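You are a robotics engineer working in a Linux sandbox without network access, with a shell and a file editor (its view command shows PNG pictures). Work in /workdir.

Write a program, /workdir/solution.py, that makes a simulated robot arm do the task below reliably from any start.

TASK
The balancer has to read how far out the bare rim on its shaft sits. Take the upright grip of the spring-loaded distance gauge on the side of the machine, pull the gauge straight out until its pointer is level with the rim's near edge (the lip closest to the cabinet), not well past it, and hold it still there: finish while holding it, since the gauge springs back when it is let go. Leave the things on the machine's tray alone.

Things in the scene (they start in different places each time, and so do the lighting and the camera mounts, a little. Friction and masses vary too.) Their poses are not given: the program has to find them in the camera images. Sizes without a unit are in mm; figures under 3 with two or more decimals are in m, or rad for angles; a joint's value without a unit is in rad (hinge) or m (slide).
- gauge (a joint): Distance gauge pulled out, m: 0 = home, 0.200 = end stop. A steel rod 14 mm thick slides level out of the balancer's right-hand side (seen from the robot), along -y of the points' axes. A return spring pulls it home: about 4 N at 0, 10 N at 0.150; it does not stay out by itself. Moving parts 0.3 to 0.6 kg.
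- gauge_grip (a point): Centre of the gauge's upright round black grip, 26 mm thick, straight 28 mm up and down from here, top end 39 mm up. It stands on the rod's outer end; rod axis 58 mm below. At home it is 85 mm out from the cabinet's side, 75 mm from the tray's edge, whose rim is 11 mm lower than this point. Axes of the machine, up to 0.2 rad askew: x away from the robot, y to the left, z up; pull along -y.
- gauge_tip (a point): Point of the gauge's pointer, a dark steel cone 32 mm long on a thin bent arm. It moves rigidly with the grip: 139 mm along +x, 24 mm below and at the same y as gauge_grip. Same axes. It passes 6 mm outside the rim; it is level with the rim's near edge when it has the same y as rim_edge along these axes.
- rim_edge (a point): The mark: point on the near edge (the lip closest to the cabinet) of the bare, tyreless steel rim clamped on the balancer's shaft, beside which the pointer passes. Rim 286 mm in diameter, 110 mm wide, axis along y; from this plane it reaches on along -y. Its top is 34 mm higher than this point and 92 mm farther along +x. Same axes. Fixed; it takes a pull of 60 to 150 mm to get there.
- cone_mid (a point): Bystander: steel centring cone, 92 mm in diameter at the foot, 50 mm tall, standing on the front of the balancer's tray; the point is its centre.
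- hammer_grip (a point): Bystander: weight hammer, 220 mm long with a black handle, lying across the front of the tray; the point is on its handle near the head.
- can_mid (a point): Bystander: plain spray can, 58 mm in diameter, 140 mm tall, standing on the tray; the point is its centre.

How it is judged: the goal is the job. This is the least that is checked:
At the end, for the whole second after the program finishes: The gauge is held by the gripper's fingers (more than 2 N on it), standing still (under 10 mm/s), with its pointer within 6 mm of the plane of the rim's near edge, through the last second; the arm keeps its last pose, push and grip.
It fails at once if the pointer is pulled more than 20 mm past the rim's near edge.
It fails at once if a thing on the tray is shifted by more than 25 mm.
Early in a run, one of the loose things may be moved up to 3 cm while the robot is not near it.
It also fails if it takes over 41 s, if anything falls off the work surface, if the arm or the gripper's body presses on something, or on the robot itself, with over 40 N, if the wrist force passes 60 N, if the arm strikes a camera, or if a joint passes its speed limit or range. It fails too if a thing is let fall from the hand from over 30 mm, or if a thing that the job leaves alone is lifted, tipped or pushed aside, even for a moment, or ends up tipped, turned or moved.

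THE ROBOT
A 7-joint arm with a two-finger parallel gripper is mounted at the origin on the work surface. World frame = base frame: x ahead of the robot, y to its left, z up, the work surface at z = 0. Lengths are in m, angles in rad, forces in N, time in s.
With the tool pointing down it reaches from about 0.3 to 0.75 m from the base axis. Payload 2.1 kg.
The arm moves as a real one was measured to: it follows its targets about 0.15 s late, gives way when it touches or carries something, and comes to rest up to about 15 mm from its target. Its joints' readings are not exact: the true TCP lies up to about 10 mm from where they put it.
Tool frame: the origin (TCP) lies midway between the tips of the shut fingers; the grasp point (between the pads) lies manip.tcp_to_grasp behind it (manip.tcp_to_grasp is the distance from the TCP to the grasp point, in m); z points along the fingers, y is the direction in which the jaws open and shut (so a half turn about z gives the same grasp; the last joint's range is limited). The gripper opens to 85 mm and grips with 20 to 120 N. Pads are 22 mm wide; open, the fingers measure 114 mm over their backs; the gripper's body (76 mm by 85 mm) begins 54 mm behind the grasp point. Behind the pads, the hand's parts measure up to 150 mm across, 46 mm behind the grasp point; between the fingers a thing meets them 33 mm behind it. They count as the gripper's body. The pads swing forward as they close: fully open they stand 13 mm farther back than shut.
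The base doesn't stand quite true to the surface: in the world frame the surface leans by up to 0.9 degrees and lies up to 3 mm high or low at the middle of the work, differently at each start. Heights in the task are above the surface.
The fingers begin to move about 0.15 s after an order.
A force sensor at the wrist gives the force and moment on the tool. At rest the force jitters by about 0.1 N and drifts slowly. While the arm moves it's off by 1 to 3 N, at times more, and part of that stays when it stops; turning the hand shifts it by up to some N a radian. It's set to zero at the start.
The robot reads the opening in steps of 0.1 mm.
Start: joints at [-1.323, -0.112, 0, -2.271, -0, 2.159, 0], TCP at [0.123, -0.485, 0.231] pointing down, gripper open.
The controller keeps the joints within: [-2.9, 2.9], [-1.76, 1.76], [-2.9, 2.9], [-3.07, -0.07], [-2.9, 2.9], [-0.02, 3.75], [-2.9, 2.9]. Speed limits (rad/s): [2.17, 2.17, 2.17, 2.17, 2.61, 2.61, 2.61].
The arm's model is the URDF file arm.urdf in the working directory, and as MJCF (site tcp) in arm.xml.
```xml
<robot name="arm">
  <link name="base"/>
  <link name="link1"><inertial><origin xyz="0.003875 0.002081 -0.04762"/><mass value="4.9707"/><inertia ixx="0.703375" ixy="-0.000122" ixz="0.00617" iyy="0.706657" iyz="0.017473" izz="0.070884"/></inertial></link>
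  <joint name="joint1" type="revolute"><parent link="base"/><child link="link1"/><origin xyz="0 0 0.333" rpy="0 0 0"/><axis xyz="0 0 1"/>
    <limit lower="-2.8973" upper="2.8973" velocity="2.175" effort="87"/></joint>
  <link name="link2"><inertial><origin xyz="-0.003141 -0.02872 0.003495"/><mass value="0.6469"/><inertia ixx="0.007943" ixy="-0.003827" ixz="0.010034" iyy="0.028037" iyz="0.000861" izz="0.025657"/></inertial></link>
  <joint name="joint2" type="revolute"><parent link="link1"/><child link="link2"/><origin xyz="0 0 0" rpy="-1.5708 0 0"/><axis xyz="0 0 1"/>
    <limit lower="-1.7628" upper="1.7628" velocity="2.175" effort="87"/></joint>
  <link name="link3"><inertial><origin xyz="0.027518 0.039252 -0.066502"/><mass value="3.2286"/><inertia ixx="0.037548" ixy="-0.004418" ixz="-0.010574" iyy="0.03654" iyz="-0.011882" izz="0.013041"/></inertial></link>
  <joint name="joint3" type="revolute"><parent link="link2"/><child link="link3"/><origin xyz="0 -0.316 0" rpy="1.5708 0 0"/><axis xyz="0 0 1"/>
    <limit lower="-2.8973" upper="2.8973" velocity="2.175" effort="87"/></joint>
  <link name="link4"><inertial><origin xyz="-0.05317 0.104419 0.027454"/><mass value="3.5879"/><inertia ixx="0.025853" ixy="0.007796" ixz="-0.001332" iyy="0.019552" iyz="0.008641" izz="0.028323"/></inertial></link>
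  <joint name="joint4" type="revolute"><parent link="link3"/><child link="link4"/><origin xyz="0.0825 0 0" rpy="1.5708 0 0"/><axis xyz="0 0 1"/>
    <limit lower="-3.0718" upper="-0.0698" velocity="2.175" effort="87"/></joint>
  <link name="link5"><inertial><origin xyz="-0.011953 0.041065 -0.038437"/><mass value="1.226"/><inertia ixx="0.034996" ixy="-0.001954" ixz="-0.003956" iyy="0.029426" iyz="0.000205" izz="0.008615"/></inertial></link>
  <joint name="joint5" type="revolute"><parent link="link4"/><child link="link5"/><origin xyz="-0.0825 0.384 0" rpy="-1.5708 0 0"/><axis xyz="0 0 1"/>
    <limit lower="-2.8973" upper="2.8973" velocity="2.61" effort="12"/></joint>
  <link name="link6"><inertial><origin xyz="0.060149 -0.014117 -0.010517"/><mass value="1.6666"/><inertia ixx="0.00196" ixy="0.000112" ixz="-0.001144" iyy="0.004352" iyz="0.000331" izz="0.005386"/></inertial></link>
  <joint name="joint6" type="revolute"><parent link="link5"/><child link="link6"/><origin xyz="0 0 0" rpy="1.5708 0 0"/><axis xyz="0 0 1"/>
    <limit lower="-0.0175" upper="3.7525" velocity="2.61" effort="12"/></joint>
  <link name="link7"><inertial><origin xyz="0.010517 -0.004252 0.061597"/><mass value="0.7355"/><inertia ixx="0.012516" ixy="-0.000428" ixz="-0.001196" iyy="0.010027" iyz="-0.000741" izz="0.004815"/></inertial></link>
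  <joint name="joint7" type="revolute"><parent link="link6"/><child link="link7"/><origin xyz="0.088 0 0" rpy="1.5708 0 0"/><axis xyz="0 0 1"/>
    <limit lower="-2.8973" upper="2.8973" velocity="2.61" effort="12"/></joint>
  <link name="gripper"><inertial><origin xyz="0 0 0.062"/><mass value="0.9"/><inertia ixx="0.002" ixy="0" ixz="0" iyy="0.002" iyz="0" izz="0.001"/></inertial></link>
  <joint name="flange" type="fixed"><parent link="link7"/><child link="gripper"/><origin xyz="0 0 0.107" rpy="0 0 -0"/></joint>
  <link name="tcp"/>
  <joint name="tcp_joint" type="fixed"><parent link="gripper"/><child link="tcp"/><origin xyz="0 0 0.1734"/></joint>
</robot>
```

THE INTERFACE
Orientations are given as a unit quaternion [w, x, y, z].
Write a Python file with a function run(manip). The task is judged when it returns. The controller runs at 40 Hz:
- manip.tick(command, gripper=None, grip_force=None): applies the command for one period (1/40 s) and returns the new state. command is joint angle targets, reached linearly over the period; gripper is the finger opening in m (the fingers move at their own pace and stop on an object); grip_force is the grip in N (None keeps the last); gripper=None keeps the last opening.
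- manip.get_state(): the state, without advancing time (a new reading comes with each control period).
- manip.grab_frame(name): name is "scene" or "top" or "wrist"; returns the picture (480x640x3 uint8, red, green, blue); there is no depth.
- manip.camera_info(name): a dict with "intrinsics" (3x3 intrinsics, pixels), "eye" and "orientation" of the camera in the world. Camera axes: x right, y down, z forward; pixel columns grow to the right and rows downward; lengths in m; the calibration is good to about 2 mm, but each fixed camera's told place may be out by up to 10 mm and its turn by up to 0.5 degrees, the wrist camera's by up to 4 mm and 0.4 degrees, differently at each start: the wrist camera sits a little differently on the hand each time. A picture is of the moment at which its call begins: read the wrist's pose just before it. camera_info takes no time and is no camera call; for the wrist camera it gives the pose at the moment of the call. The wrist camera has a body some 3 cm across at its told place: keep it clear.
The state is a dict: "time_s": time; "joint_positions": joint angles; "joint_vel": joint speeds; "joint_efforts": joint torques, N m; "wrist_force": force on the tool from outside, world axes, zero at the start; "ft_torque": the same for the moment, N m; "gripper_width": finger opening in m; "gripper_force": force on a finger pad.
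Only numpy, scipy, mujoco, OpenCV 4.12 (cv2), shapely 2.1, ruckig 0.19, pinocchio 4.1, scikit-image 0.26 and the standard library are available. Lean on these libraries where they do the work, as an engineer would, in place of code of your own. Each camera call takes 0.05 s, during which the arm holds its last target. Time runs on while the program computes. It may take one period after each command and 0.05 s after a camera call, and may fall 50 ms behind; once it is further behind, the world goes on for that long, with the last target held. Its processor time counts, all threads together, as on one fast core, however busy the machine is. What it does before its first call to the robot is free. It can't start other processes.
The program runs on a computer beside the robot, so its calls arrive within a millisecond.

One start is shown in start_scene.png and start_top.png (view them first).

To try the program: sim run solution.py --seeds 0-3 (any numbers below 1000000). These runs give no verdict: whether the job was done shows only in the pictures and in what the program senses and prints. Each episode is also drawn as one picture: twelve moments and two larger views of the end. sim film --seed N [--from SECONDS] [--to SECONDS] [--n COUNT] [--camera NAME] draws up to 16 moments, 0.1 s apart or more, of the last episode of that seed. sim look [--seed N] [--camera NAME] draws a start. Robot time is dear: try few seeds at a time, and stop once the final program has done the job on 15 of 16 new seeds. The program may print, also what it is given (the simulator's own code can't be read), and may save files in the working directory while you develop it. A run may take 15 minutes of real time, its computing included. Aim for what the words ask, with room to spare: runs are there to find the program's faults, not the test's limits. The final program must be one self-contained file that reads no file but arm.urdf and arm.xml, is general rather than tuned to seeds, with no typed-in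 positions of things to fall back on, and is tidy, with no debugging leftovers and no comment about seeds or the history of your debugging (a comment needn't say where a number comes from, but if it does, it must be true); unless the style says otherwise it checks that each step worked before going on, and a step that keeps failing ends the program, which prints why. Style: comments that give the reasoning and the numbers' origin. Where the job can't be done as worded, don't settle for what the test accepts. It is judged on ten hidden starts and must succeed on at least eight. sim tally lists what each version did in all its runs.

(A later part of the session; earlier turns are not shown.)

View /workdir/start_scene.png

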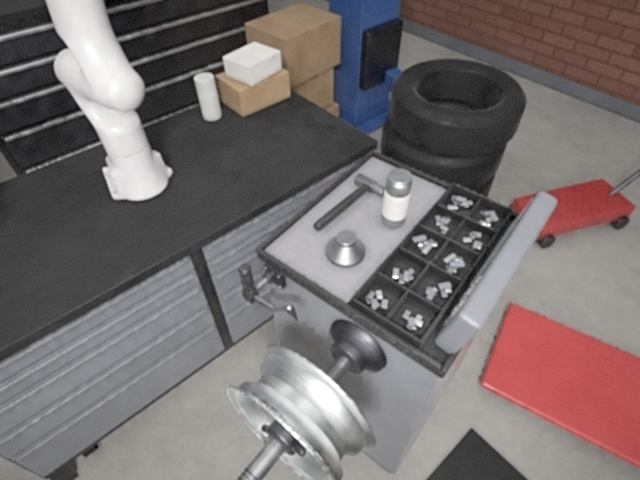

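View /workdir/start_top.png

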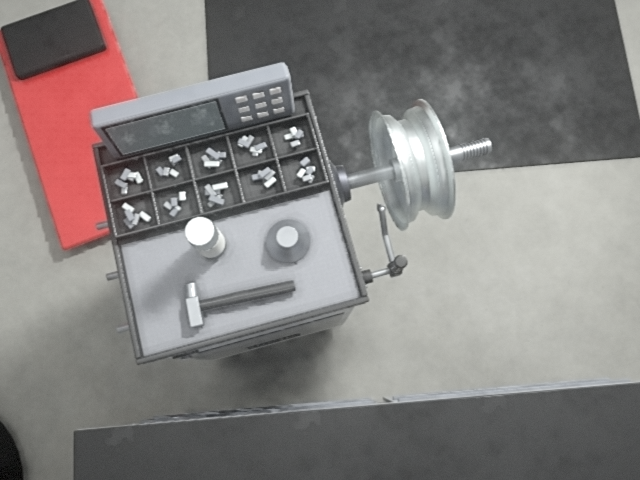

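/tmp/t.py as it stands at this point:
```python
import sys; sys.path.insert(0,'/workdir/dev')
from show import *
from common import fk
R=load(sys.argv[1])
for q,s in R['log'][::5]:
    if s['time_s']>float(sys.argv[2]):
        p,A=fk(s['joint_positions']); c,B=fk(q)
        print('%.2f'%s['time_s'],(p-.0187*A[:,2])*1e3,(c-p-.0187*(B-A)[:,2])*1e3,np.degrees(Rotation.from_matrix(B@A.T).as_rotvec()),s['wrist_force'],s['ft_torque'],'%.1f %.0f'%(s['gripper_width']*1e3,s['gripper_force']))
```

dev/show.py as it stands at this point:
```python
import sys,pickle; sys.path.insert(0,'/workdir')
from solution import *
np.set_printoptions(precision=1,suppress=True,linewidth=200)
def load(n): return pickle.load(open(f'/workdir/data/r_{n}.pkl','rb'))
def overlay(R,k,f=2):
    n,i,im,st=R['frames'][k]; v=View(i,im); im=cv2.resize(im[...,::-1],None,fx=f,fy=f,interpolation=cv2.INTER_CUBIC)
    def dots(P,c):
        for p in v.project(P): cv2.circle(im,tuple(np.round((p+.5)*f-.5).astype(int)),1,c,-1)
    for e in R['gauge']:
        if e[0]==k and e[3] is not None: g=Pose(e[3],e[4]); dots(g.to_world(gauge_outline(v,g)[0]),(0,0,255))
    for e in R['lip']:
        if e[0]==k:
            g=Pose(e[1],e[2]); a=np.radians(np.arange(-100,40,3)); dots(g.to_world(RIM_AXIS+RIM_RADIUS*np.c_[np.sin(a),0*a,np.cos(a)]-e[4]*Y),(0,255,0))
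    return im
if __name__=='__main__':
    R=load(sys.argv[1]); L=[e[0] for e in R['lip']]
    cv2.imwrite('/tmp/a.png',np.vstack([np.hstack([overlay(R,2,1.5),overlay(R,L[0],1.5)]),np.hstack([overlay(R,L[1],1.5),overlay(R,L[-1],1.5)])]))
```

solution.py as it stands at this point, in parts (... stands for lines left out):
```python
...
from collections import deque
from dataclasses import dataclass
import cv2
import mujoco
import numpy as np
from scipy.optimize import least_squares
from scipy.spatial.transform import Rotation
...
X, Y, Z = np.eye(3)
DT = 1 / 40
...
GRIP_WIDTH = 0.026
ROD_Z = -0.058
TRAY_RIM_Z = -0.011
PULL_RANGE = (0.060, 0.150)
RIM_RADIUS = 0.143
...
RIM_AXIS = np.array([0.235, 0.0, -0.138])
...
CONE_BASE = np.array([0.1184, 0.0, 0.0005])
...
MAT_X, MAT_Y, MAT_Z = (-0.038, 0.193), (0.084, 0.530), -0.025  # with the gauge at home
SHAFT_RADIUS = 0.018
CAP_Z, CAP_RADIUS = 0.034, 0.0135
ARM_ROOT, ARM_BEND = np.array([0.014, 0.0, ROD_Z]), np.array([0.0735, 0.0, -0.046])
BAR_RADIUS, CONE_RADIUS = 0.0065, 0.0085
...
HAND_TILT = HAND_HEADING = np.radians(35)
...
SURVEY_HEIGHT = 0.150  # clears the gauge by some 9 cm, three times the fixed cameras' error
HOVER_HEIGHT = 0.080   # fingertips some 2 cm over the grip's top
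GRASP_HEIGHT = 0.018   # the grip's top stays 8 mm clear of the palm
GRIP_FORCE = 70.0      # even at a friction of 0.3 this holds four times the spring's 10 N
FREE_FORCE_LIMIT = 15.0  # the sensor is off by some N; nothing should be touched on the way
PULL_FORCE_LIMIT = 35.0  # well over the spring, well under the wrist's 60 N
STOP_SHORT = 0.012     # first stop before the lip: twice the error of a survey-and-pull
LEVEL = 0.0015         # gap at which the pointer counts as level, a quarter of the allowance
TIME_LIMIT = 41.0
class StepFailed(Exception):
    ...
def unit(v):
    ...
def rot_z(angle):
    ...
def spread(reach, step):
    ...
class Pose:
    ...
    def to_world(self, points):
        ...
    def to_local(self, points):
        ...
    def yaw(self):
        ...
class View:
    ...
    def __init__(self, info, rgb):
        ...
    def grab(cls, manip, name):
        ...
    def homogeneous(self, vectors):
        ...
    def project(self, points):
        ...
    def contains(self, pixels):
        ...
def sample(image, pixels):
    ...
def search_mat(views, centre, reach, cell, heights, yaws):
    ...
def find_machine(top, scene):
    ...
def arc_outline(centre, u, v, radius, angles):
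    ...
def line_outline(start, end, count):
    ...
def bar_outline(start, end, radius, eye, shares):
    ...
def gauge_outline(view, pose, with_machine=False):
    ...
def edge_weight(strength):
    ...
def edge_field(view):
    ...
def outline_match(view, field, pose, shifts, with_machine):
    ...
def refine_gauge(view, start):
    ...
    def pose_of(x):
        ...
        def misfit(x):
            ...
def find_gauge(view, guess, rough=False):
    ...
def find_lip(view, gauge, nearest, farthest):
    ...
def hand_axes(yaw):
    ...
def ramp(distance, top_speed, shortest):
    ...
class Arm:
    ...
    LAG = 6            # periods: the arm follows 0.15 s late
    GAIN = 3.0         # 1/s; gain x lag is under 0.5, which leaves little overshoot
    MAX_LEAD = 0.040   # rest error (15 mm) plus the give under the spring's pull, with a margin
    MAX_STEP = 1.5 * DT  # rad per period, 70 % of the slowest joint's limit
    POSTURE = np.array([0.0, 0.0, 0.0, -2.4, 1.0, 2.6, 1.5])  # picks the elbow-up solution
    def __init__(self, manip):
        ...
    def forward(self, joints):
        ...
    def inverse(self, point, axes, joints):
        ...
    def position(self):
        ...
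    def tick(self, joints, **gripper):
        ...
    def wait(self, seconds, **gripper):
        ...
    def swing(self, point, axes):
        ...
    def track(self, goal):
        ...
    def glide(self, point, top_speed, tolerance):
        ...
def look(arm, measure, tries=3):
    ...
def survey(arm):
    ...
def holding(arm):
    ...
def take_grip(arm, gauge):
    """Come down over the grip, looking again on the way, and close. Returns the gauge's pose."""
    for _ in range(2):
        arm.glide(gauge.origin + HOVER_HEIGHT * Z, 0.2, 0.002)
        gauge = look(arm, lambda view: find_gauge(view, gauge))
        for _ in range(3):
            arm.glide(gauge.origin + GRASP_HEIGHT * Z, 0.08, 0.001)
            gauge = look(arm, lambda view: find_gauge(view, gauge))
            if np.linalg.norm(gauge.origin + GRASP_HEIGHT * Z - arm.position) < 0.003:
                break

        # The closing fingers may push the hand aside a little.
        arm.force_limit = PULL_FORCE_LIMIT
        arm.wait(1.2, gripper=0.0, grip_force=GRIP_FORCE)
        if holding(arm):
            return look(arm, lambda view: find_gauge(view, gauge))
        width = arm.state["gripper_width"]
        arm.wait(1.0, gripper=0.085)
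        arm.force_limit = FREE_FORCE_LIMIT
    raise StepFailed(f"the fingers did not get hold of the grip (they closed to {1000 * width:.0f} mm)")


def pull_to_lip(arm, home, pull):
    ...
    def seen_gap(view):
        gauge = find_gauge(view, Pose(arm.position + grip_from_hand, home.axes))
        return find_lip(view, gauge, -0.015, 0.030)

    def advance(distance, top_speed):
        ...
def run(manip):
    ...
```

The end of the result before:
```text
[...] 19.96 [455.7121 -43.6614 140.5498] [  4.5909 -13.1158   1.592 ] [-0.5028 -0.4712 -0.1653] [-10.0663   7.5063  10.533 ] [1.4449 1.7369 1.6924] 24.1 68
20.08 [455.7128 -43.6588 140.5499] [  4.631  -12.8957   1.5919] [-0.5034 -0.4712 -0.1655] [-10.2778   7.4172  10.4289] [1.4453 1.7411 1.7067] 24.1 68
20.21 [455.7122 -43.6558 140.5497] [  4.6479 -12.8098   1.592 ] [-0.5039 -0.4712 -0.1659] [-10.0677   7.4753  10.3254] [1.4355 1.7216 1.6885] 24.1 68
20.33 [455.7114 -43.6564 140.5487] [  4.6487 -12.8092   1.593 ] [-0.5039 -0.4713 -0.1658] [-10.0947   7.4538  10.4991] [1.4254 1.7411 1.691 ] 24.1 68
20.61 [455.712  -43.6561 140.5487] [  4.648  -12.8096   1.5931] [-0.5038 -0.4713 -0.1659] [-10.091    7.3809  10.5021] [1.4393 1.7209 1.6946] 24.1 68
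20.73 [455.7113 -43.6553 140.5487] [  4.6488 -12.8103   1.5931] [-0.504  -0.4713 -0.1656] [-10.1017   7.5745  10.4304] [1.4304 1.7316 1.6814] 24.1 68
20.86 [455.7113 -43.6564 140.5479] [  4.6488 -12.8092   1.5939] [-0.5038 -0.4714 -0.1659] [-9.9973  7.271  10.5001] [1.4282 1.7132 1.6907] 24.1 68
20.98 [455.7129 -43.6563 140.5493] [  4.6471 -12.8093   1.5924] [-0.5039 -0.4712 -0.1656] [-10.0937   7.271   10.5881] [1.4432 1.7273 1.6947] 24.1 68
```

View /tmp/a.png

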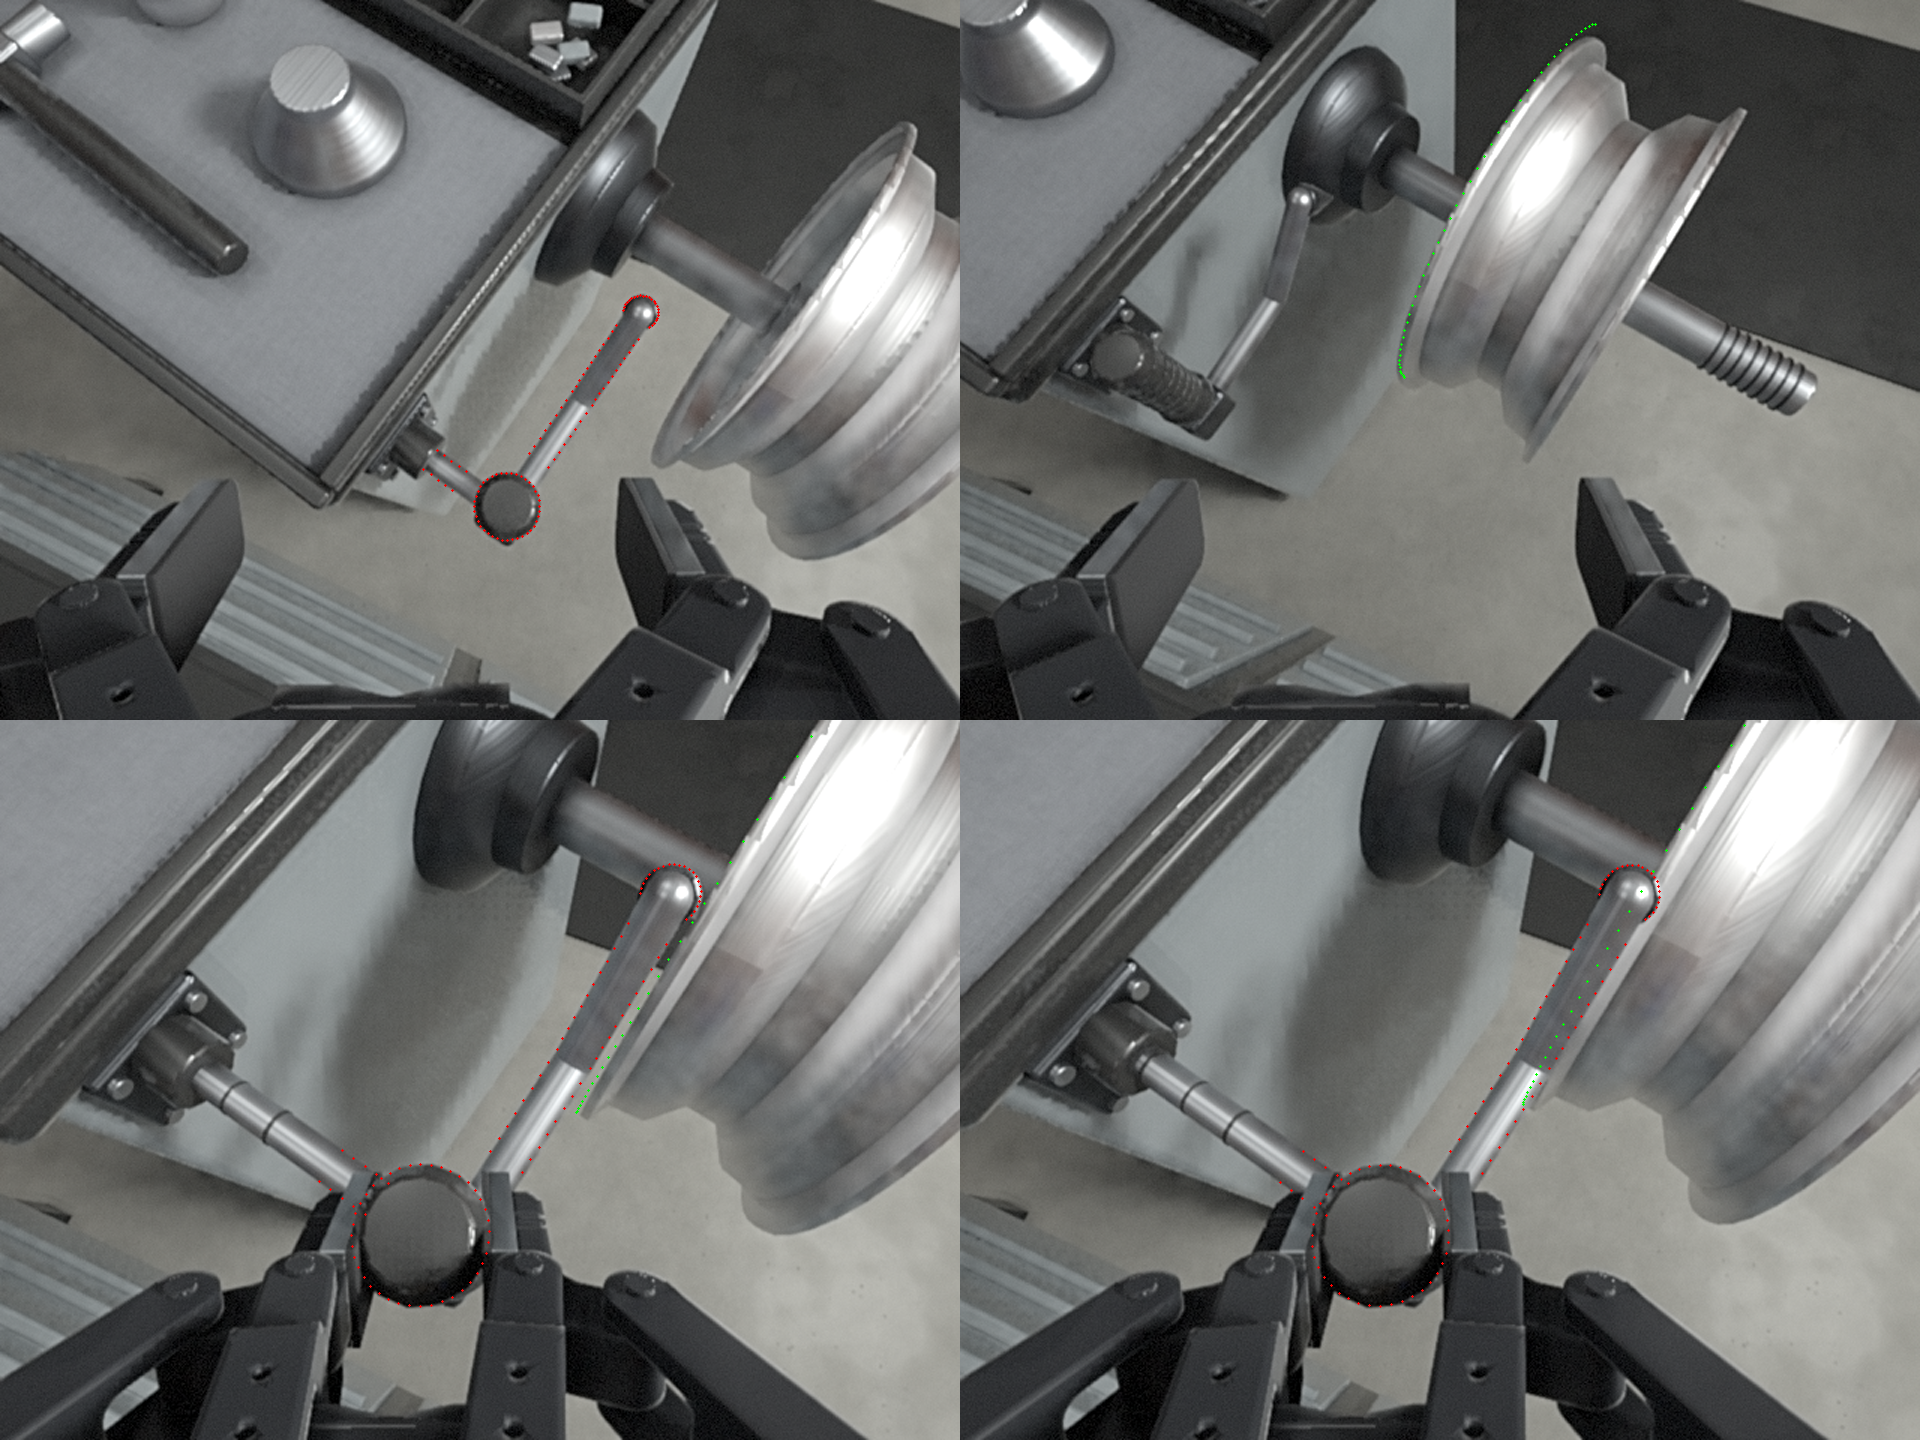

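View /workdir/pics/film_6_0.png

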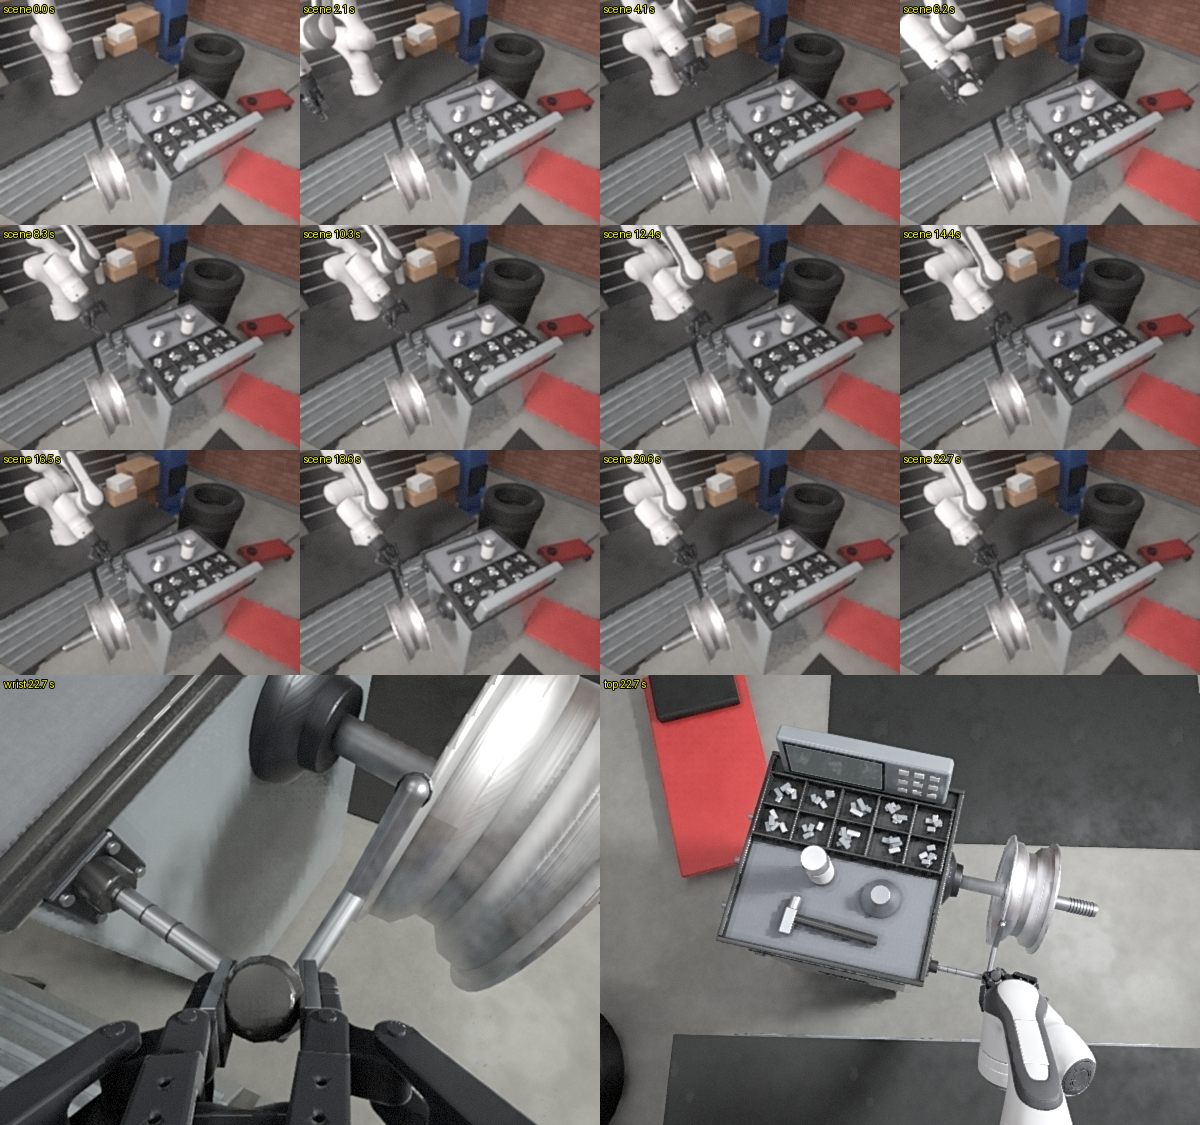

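```bash
cd /workdir; python - <<'E'
s=open('solution.py').read()
s=s.replace("GRASP_HEIGHT * Z, 0.08, 0.001)","GRASP_HEIGHT * Z, 0.04, 0.0015)")
s=s.replace('''        return find_lip(view, gauge, -0.015, 0.030)
''','''        gap = find_lip(view, gauge, -0.015, 0.030)
        # Acting on a misread edge could carry the pointer well past the lip.
        if abs(outward @ (gauge.origin - home.origin) + gap - pull) > STOP_SHORT:
            raise StepFailed("the lip is not where the survey put it")
        return gap
''')
open('solution.py','w').write(s)
E
cat solution.py dev/rec.py > dev/r.py; for s in 1 5 2 3; do sim run dev/r.py --seeds $s; done
```

```text
seed 1: ran (21.69 s, 1.77 s of it while the program computed)
  peaks (forces smoothed over 0.04 s; joint_speed as a share of its limit): {'wrist_N': 11.89, 'joint_speed': 0.45}
  printed:
      t3.4 gauge [577.6  63.7 120.2] d [  6.8 -27.9  10.2] yaw 0.186 up [-0.001  0.015] F [-1.  -0.2 -0.6] w 85.3 0
         lip 114.0
    The lip is 114 mm out from the gauge's home.
      t9.2 gauge [576.9  63.6 124.1] d [-0.7 -0.1  3.8] yaw 0.188 up [-0.     0.005] F [-0.8 -0.3 -0.3] w 85.3 0
      t12.5 gauge [576.3  65.1 121.6] d [-0.6  1.4 -2.5] yaw 0.192 up [0.003 0.008] F [-1.  -0.5 -0.5] w 85.3 0
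      t13.3 gauge [576.4  65.  121.5] d [ 0.1 -0.1 -0. ] yaw 0.195 up [0.003 0.011] F [-0.8 -0.1 -0.4] w 85.3 0
      t14.7 gauge [576.3  65.  121.7] d [-0.1  0.   0.1] yaw 0.195 up [0.004 0.01 ] F [-8.  -1.4  5.8] w 24.2 68
      t18.0 gauge [593.  -35.6 121.4] d [-0.1 -0.1  0. ] yaw 0.195 up [0.007 0.011] F [-7.7  6.9  1.4] w 24.1 69
         lip 10.8
      t19.4 gauge [594.8 -46.3 120.7] d [-0.1  0.2 -0.6] yaw 0.193 up [0.005 0.009] F [-8.1  6.8  1.5] w 24.1 70
         lip -0.2
      t20.1 gauge [594.8 -46.3 120.7] d [-0.1  0.2 -0.6] yaw 0.193 up [0.005 0.009] F [-8.2  6.6  1.6] w 24.1 70
         lip -0.2
    Holding the gauge, with the pointer -0.2 mm short of the lip.
    rec 1
seed 1 drawn, picture: /workdir/pics/film_7_1.png
1 run
seed 5: ran (24.13 s, 1.91 s of it while the program computed)
  peaks (forces smoothed over 0.04 s; joint_speed as a share of its limit): {'wrist_N': 19.71, 'joint_speed': 0.45}
  printed:
      t3.9 gauge [519.   85.2 131.3] d [  5.4 -10.    4.3] yaw -0.077 up [ 0.008 -0.007] F [ 0.3 -1.  -0. ] w 85.3 0
         lip 119.5
    The lip is 120 mm out from the gauge's home.
      t9.8 gauge [520.7  85.3 124.6] d [ 1.7  0.  -6.7] yaw -0.073 up [-0.012 -0.006] F [ 0.6 -1.   0.3] w 85.3 0
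      t13.6 gauge [520.4  86.2 120.2] d [-0.3  1.  -4.4] yaw -0.070 up [-0.01   0.001] F [ 0.1 -0.7  0.2] w 85.3 0
      t14.5 gauge [520.3  86.1 120.3] d [-0.1 -0.1  0.2] yaw -0.068 up [-0.009  0.002] F [ 0.2 -0.7 -0.1] w 85.3 0
      t15.9 gauge [520.3  86.  121. ] d [-0.  -0.1  0.7] yaw -0.067 up [-0.002  0.002] F [-0.3  1.7 -0.1] w 24.2 68
      t19.3 gauge [509.7 -21.2 119.6] d [-0.2 -0.3  0.6] yaw -0.065 up [0.005 0.001] F [-13.5   8.8   9.6] w 24.2 69
         lip 10.0
      t21.8 gauge [508.5 -31.1 119.5] d [-0.3  0.3  0.6] yaw -0.072 up [ 0.004 -0.001] F [-11.3   8.4   8.7] w 24.2 69
         lip -1.2
      t22.5 gauge [508.5 -31.5 119.7] d [-0.3 -0.1  0.9] yaw -0.068 up [ 0.007 -0.001] F [-11.4   8.4   8.7] w 24.2 69
         lip -0.7
    Holding the gauge, with the pointer -0.7 mm short of the lip.
    rec 2
seed 5 drawn, picture: /workdir/pics/film_8_5.png
1 run
seed 2: ran (21.68 s, 1.38 s of it while the program computed)
  peaks (forces smoothed over 0.04 s; joint_speed as a share of its limit): {'wrist_N': 17.14, 'joint_speed': 0.45}
  printed:
      t3.9 gauge [449.   18.5 120.5] d [ -5.4 -15.2 -16.5] yaw -0.158 up [-0.014 -0.001] F [-0.4 -0.4  0.2] w 85.3 0
         lip 87.5
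    The lip is 88 mm out from the gauge's home.
      t9.3 gauge [448.8  20.3 117.7] d [-0.2  1.8 -2.8] yaw -0.155 up [-0.013 -0.005] F [-0.5 -0.5 -0.3] w 85.3 0
      t12.9 gauge [448.1  21.  117.3] d [-0.7  0.7 -0.4] yaw -0.159 up [-0.008 -0.013] F [-0.2 -0.4 -0.1] w 85.3 0
      t14.3 gauge [448.1  21.3 116.9] d [ 0.   0.3 -0.4] yaw -0.162 up [-0.009 -0.013] F [ 0.3  2.4 -1.1] w 24.2 68
      t16.9 gauge [435.2 -53.7 116.2] d [ 0.1 -0.5  0.6] yaw -0.152 up [-0.007 -0.004] F [-10.6   8.4   9.4] w 24.2 68
         lip 9.3
      t19.3 gauge [434.2 -64.1 111.8] d [ 0.8 -1.2 -3.6] yaw -0.145 up [-0.008 -0.016] F [-10.9   8.7   9.5] w 24.2 68
         lip 0.0
      t20.1 gauge [433.9 -64.1 112.1] d [ 0.5 -1.2 -3.3] yaw -0.145 up [-0.008 -0.015] F [-10.8   8.6   9.4] w 24.2 68
         lip 0.0
    Holding the gauge, with the pointer +0.0 mm short of the lip.
    rec 3
seed 2 drawn, picture: /workdir/pics/film_9_2.png
1 run
seed 3: ran (21.76 s, 1.73 s of it while the program computed)
  peaks (forces smoothed over 0.04 s; joint_speed as a share of its limit): {'wrist_N': 14.42, 'joint_speed': 0.46}
  printed:
      t3.3 gauge [492.2 -30.9 118.7] d [-3.6 -9.7 -4.3] yaw 0.044 up [-0.019  0.003] F [ 0.1 -0.6 -0.3] w 85.3 0
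         lip 113.0
    The lip is 113 mm out from the gauge's home.
      t8.7 gauge [492.1 -30.  120.3] d [-0.1  1.   1.6] yaw 0.047 up [-0.017  0.   ] F [ 0.  -0.1 -0.4] w 85.3 0
      t12.1 gauge [491.7 -28.4 117.7] d [-0.4  1.5 -2.6] yaw 0.040 up [-0.012 -0.008] F [-0.1 -0.3 -0.3] w 85.3 0
      t13.1 gauge [491.7 -28.4 117.9] d [0.1 0.  0.2] yaw 0.042 up [-0.014 -0.007] F [-0.2 -0.4 -0.3] w 85.3 0
      t14.4 gauge [491.5 -28.2 118.4] d [-0.2  0.1  0.5] yaw 0.041 up [-0.011 -0.004] F [-9.7  1.   8.8] w 24.3 68
      t17.6 gauge [ 493.6 -129.4  117.8] d [ 0.3 -0.2 -0.1] yaw 0.042 up [-0.01  -0.004] F [-5.8  7.5  2.3] w 24.2 70
         lip 10.0
      t19.4 gauge [ 493.8 -140.   117. ] d [ 0.3 -0.3 -0.8] yaw 0.050 up [-0.012  0.003] F [-6.6  8.   2.3] w 24.2 70
         lip 1.0
      t20.2 gauge [ 493.8 -140.   117.1] d [ 0.3 -0.2 -0.7] yaw 0.050 up [-0.011  0.003] F [-6.6  7.9  2.2] w 24.2 70
         lip 1.0
    Holding the gauge, with the pointer +1.0 mm short of the lip.
    rec 4
seed 3 drawn, picture: /workdir/pics/film_10_3.png
1 run
```

```bash
cd /workdir; cat > dev/ends.py <<'E'
import sys; sys.path.insert(0,'/workdir/dev')
from show import *
out=[]
for n in sys.argv[1:]:
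    R=load(n); L=[e[0] for e in R['lip']]
    im=overlay(R,L[-1],2)[0:880,440:1080][:]; im=cv2.resize(im,None,fx=.75,fy=.75,interpolation=cv2.INTER_AREA); cv2.putText(im,n,(5,25),0,.8,(0,255,255),2); out.append(im)
while len(out)%4: out.append(out[0]*0)
cv2.imwrite('/tmp/a.png',np.vstack([np.hstack(out[i:i+4]) for i in range(0,len(out),4)]))
E
python dev/ends.py 1 2 3 4; cat > /tmp/t.py <<'E'
import sys; sys.path.insert(0,'/workdir/dev')
from show import *
rows=[]
for n in (0,1,2,3,4):
    R=load(n); e=R['lip'][-1]; g=Pose(e[1],e[2]); col=[]
    for name,i,im,st in R['frames'][-2:]:
        v=View(i,im); c=v.project(g.to_world(np.array([.139,0,-.024]))).astype(int)
        col.append(cv2.resize(im[c[1]-32:c[1]+32,c[0]-32:c[0]+32,::-1],None,fx=6,fy=6,interpolation=cv2.INTER_CUBIC))
    rows.append(np.vstack(col))
cv2.imwrite('/tmp/b.png',np.hstack(rows))
E
python /tmp/t.py
```

View /tmp/a.png

View /tmp/b.png

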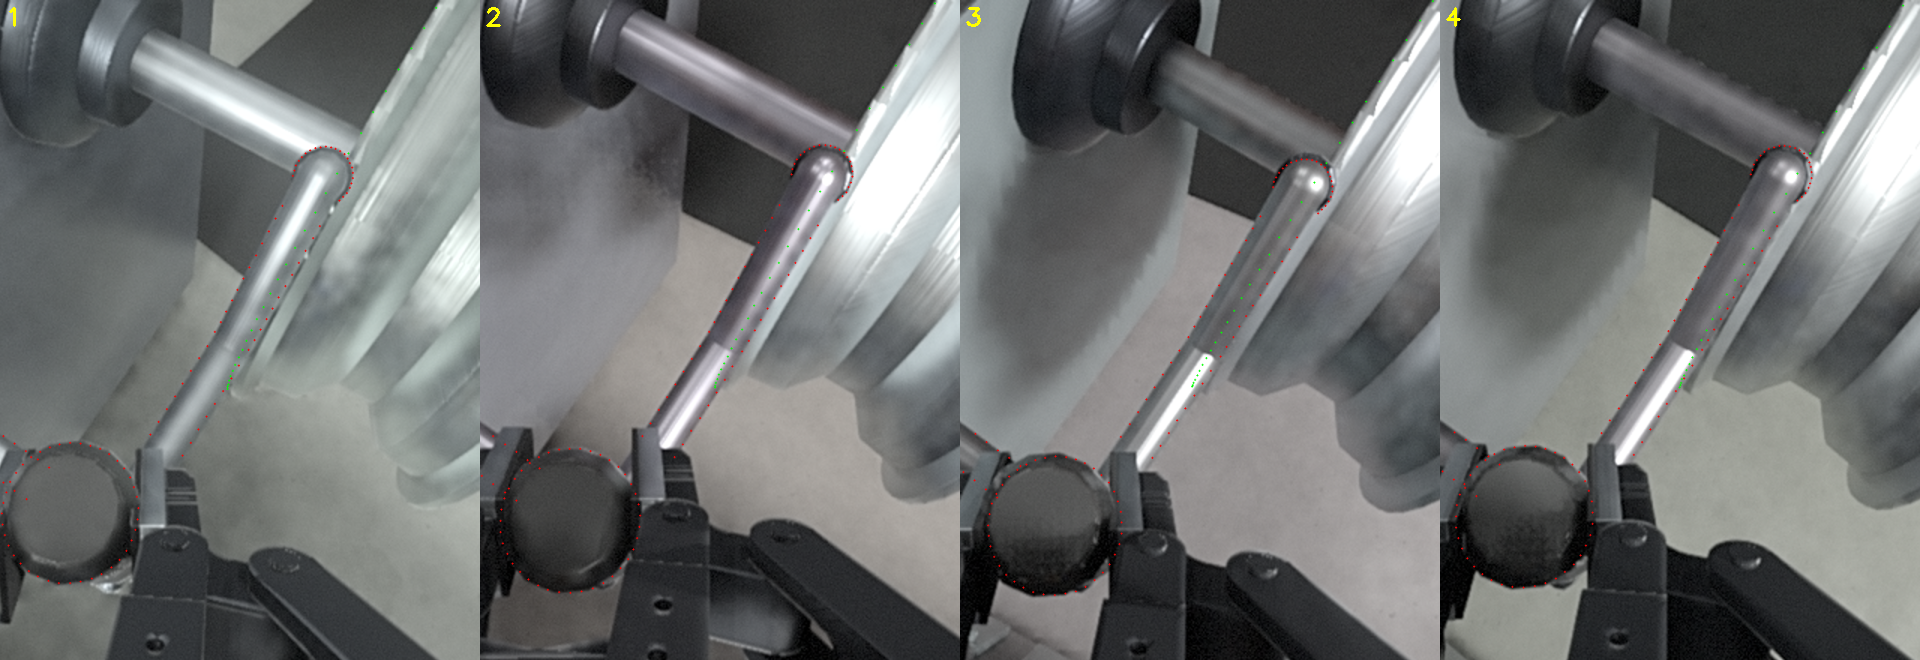

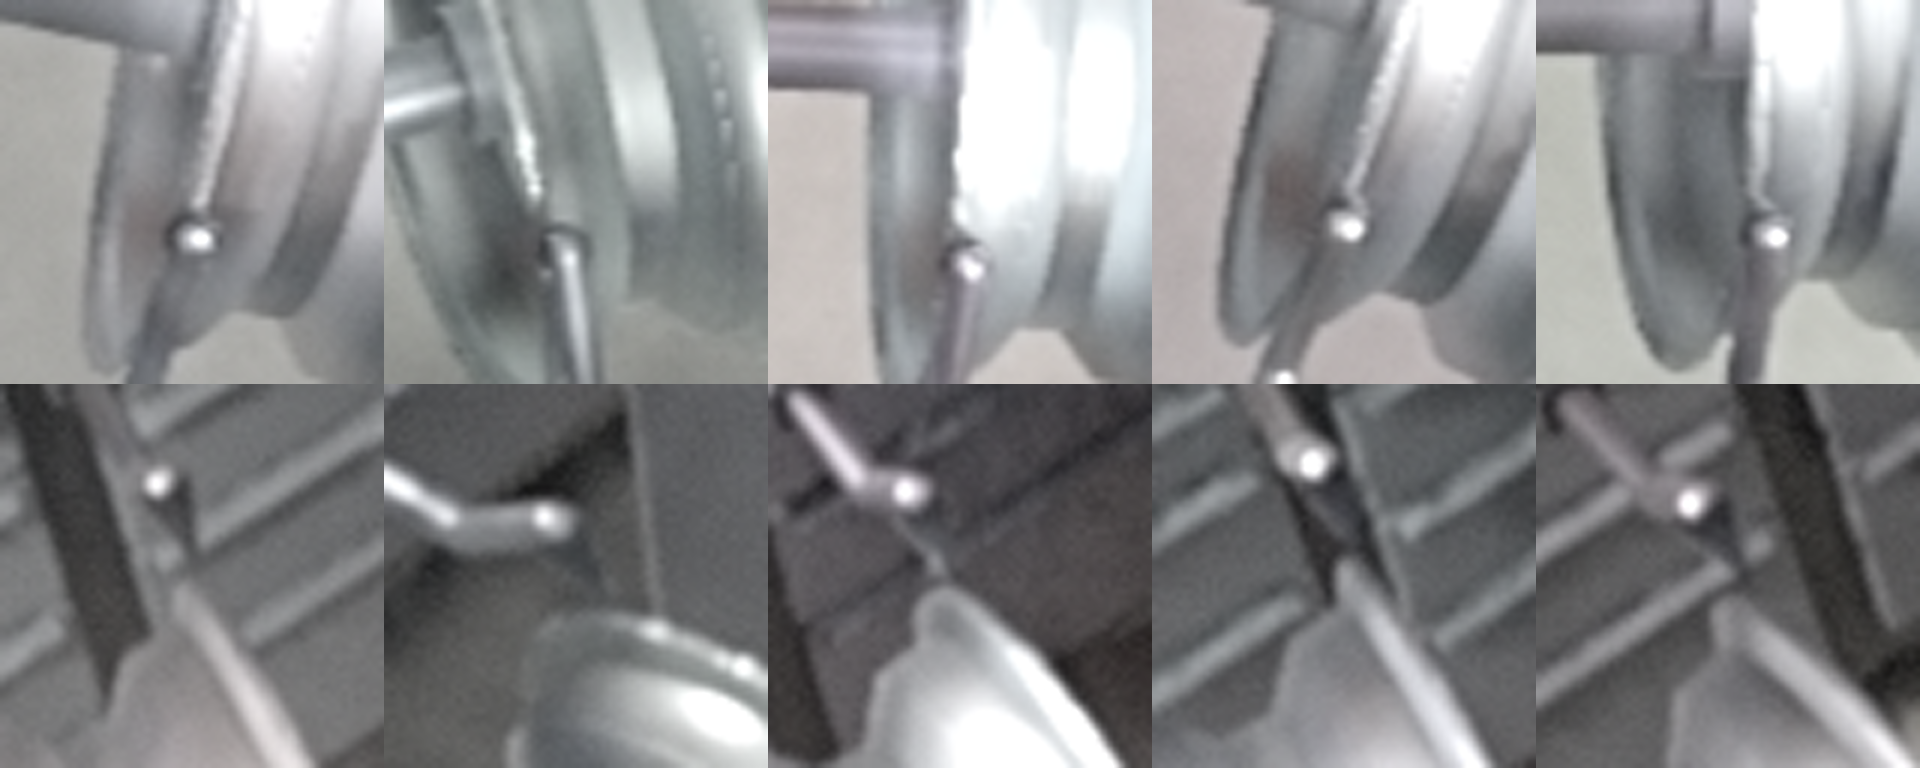

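```bash
cd /workdir; cat > /tmp/t.py <<'E'
import sys; sys.path.insert(0,'/workdir/dev')
from show import *
out=[]
for n in (0,3,1,2,4):
    R=load(n); e=R['lip'][0]; g=Pose(e[1],e[2]); name,i,im,st=R['frames'][e[0]]; v=View(i,im)
    # re-fit the gauge in this very picture so that kinematic play drops out
    g=refine_gauge(v,max((Pose(g.origin+np.array(s),g.axes) for s in [(a,b,c) for a in spread(.008,.001) for b in spread(.008,.001) for c in (-.003,0,.003)]),key=lambda p,F=edge_field(v):outline_match(v,F,p,np.zeros((1,3)),False)[0]))
    pulls=np.arange(.04,.27,.00025); eye=g.to_local(v.eye); a=np.arctan2(eye[0]-.235,eye[2]+.138)+np.radians(np.arange(12,50,.25))
    c=RIM_AXIS+RIM_RADIUS*np.c_[np.sin(a),0*a,np.cos(a)]
    px=v.project(g.to_world(c[:,None]-pulls[:,None]*Y)); s=sample(v.brightness,px); st=np.median(s[:,8:]-s[:,:-8],0)
    near=find_lip(v,g,.045,.165); k=np.flatnonzero((abs(pulls[:-8]-near-.11)<.012)); far=pulls[k[st[k].argmin()]]+.001
    print(n,'eye y %.0f near %.1f far %.1f width %.1f'%(eye[1]*1e3,near*1e3,far*1e3,(far-near)*1e3))
    out.append(sample(im[...,::-1].copy(),px))
cv2.imwrite('/tmp/a.png',np.vstack(out))
E
python /tmp/t.py
```

View /tmp/a.png

```text
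0 eye y -158 near 63.5 far 172.0 width 108.5
3 eye y -154 near 79.3 far 189.0 width 109.8
1 eye y -158 near 105.8 far 214.8 width 109.0
2 eye y -163 near 108.8 far 215.8 width 107.0
4 eye y -159 near 107.3 far 217.0 width 109.8
```

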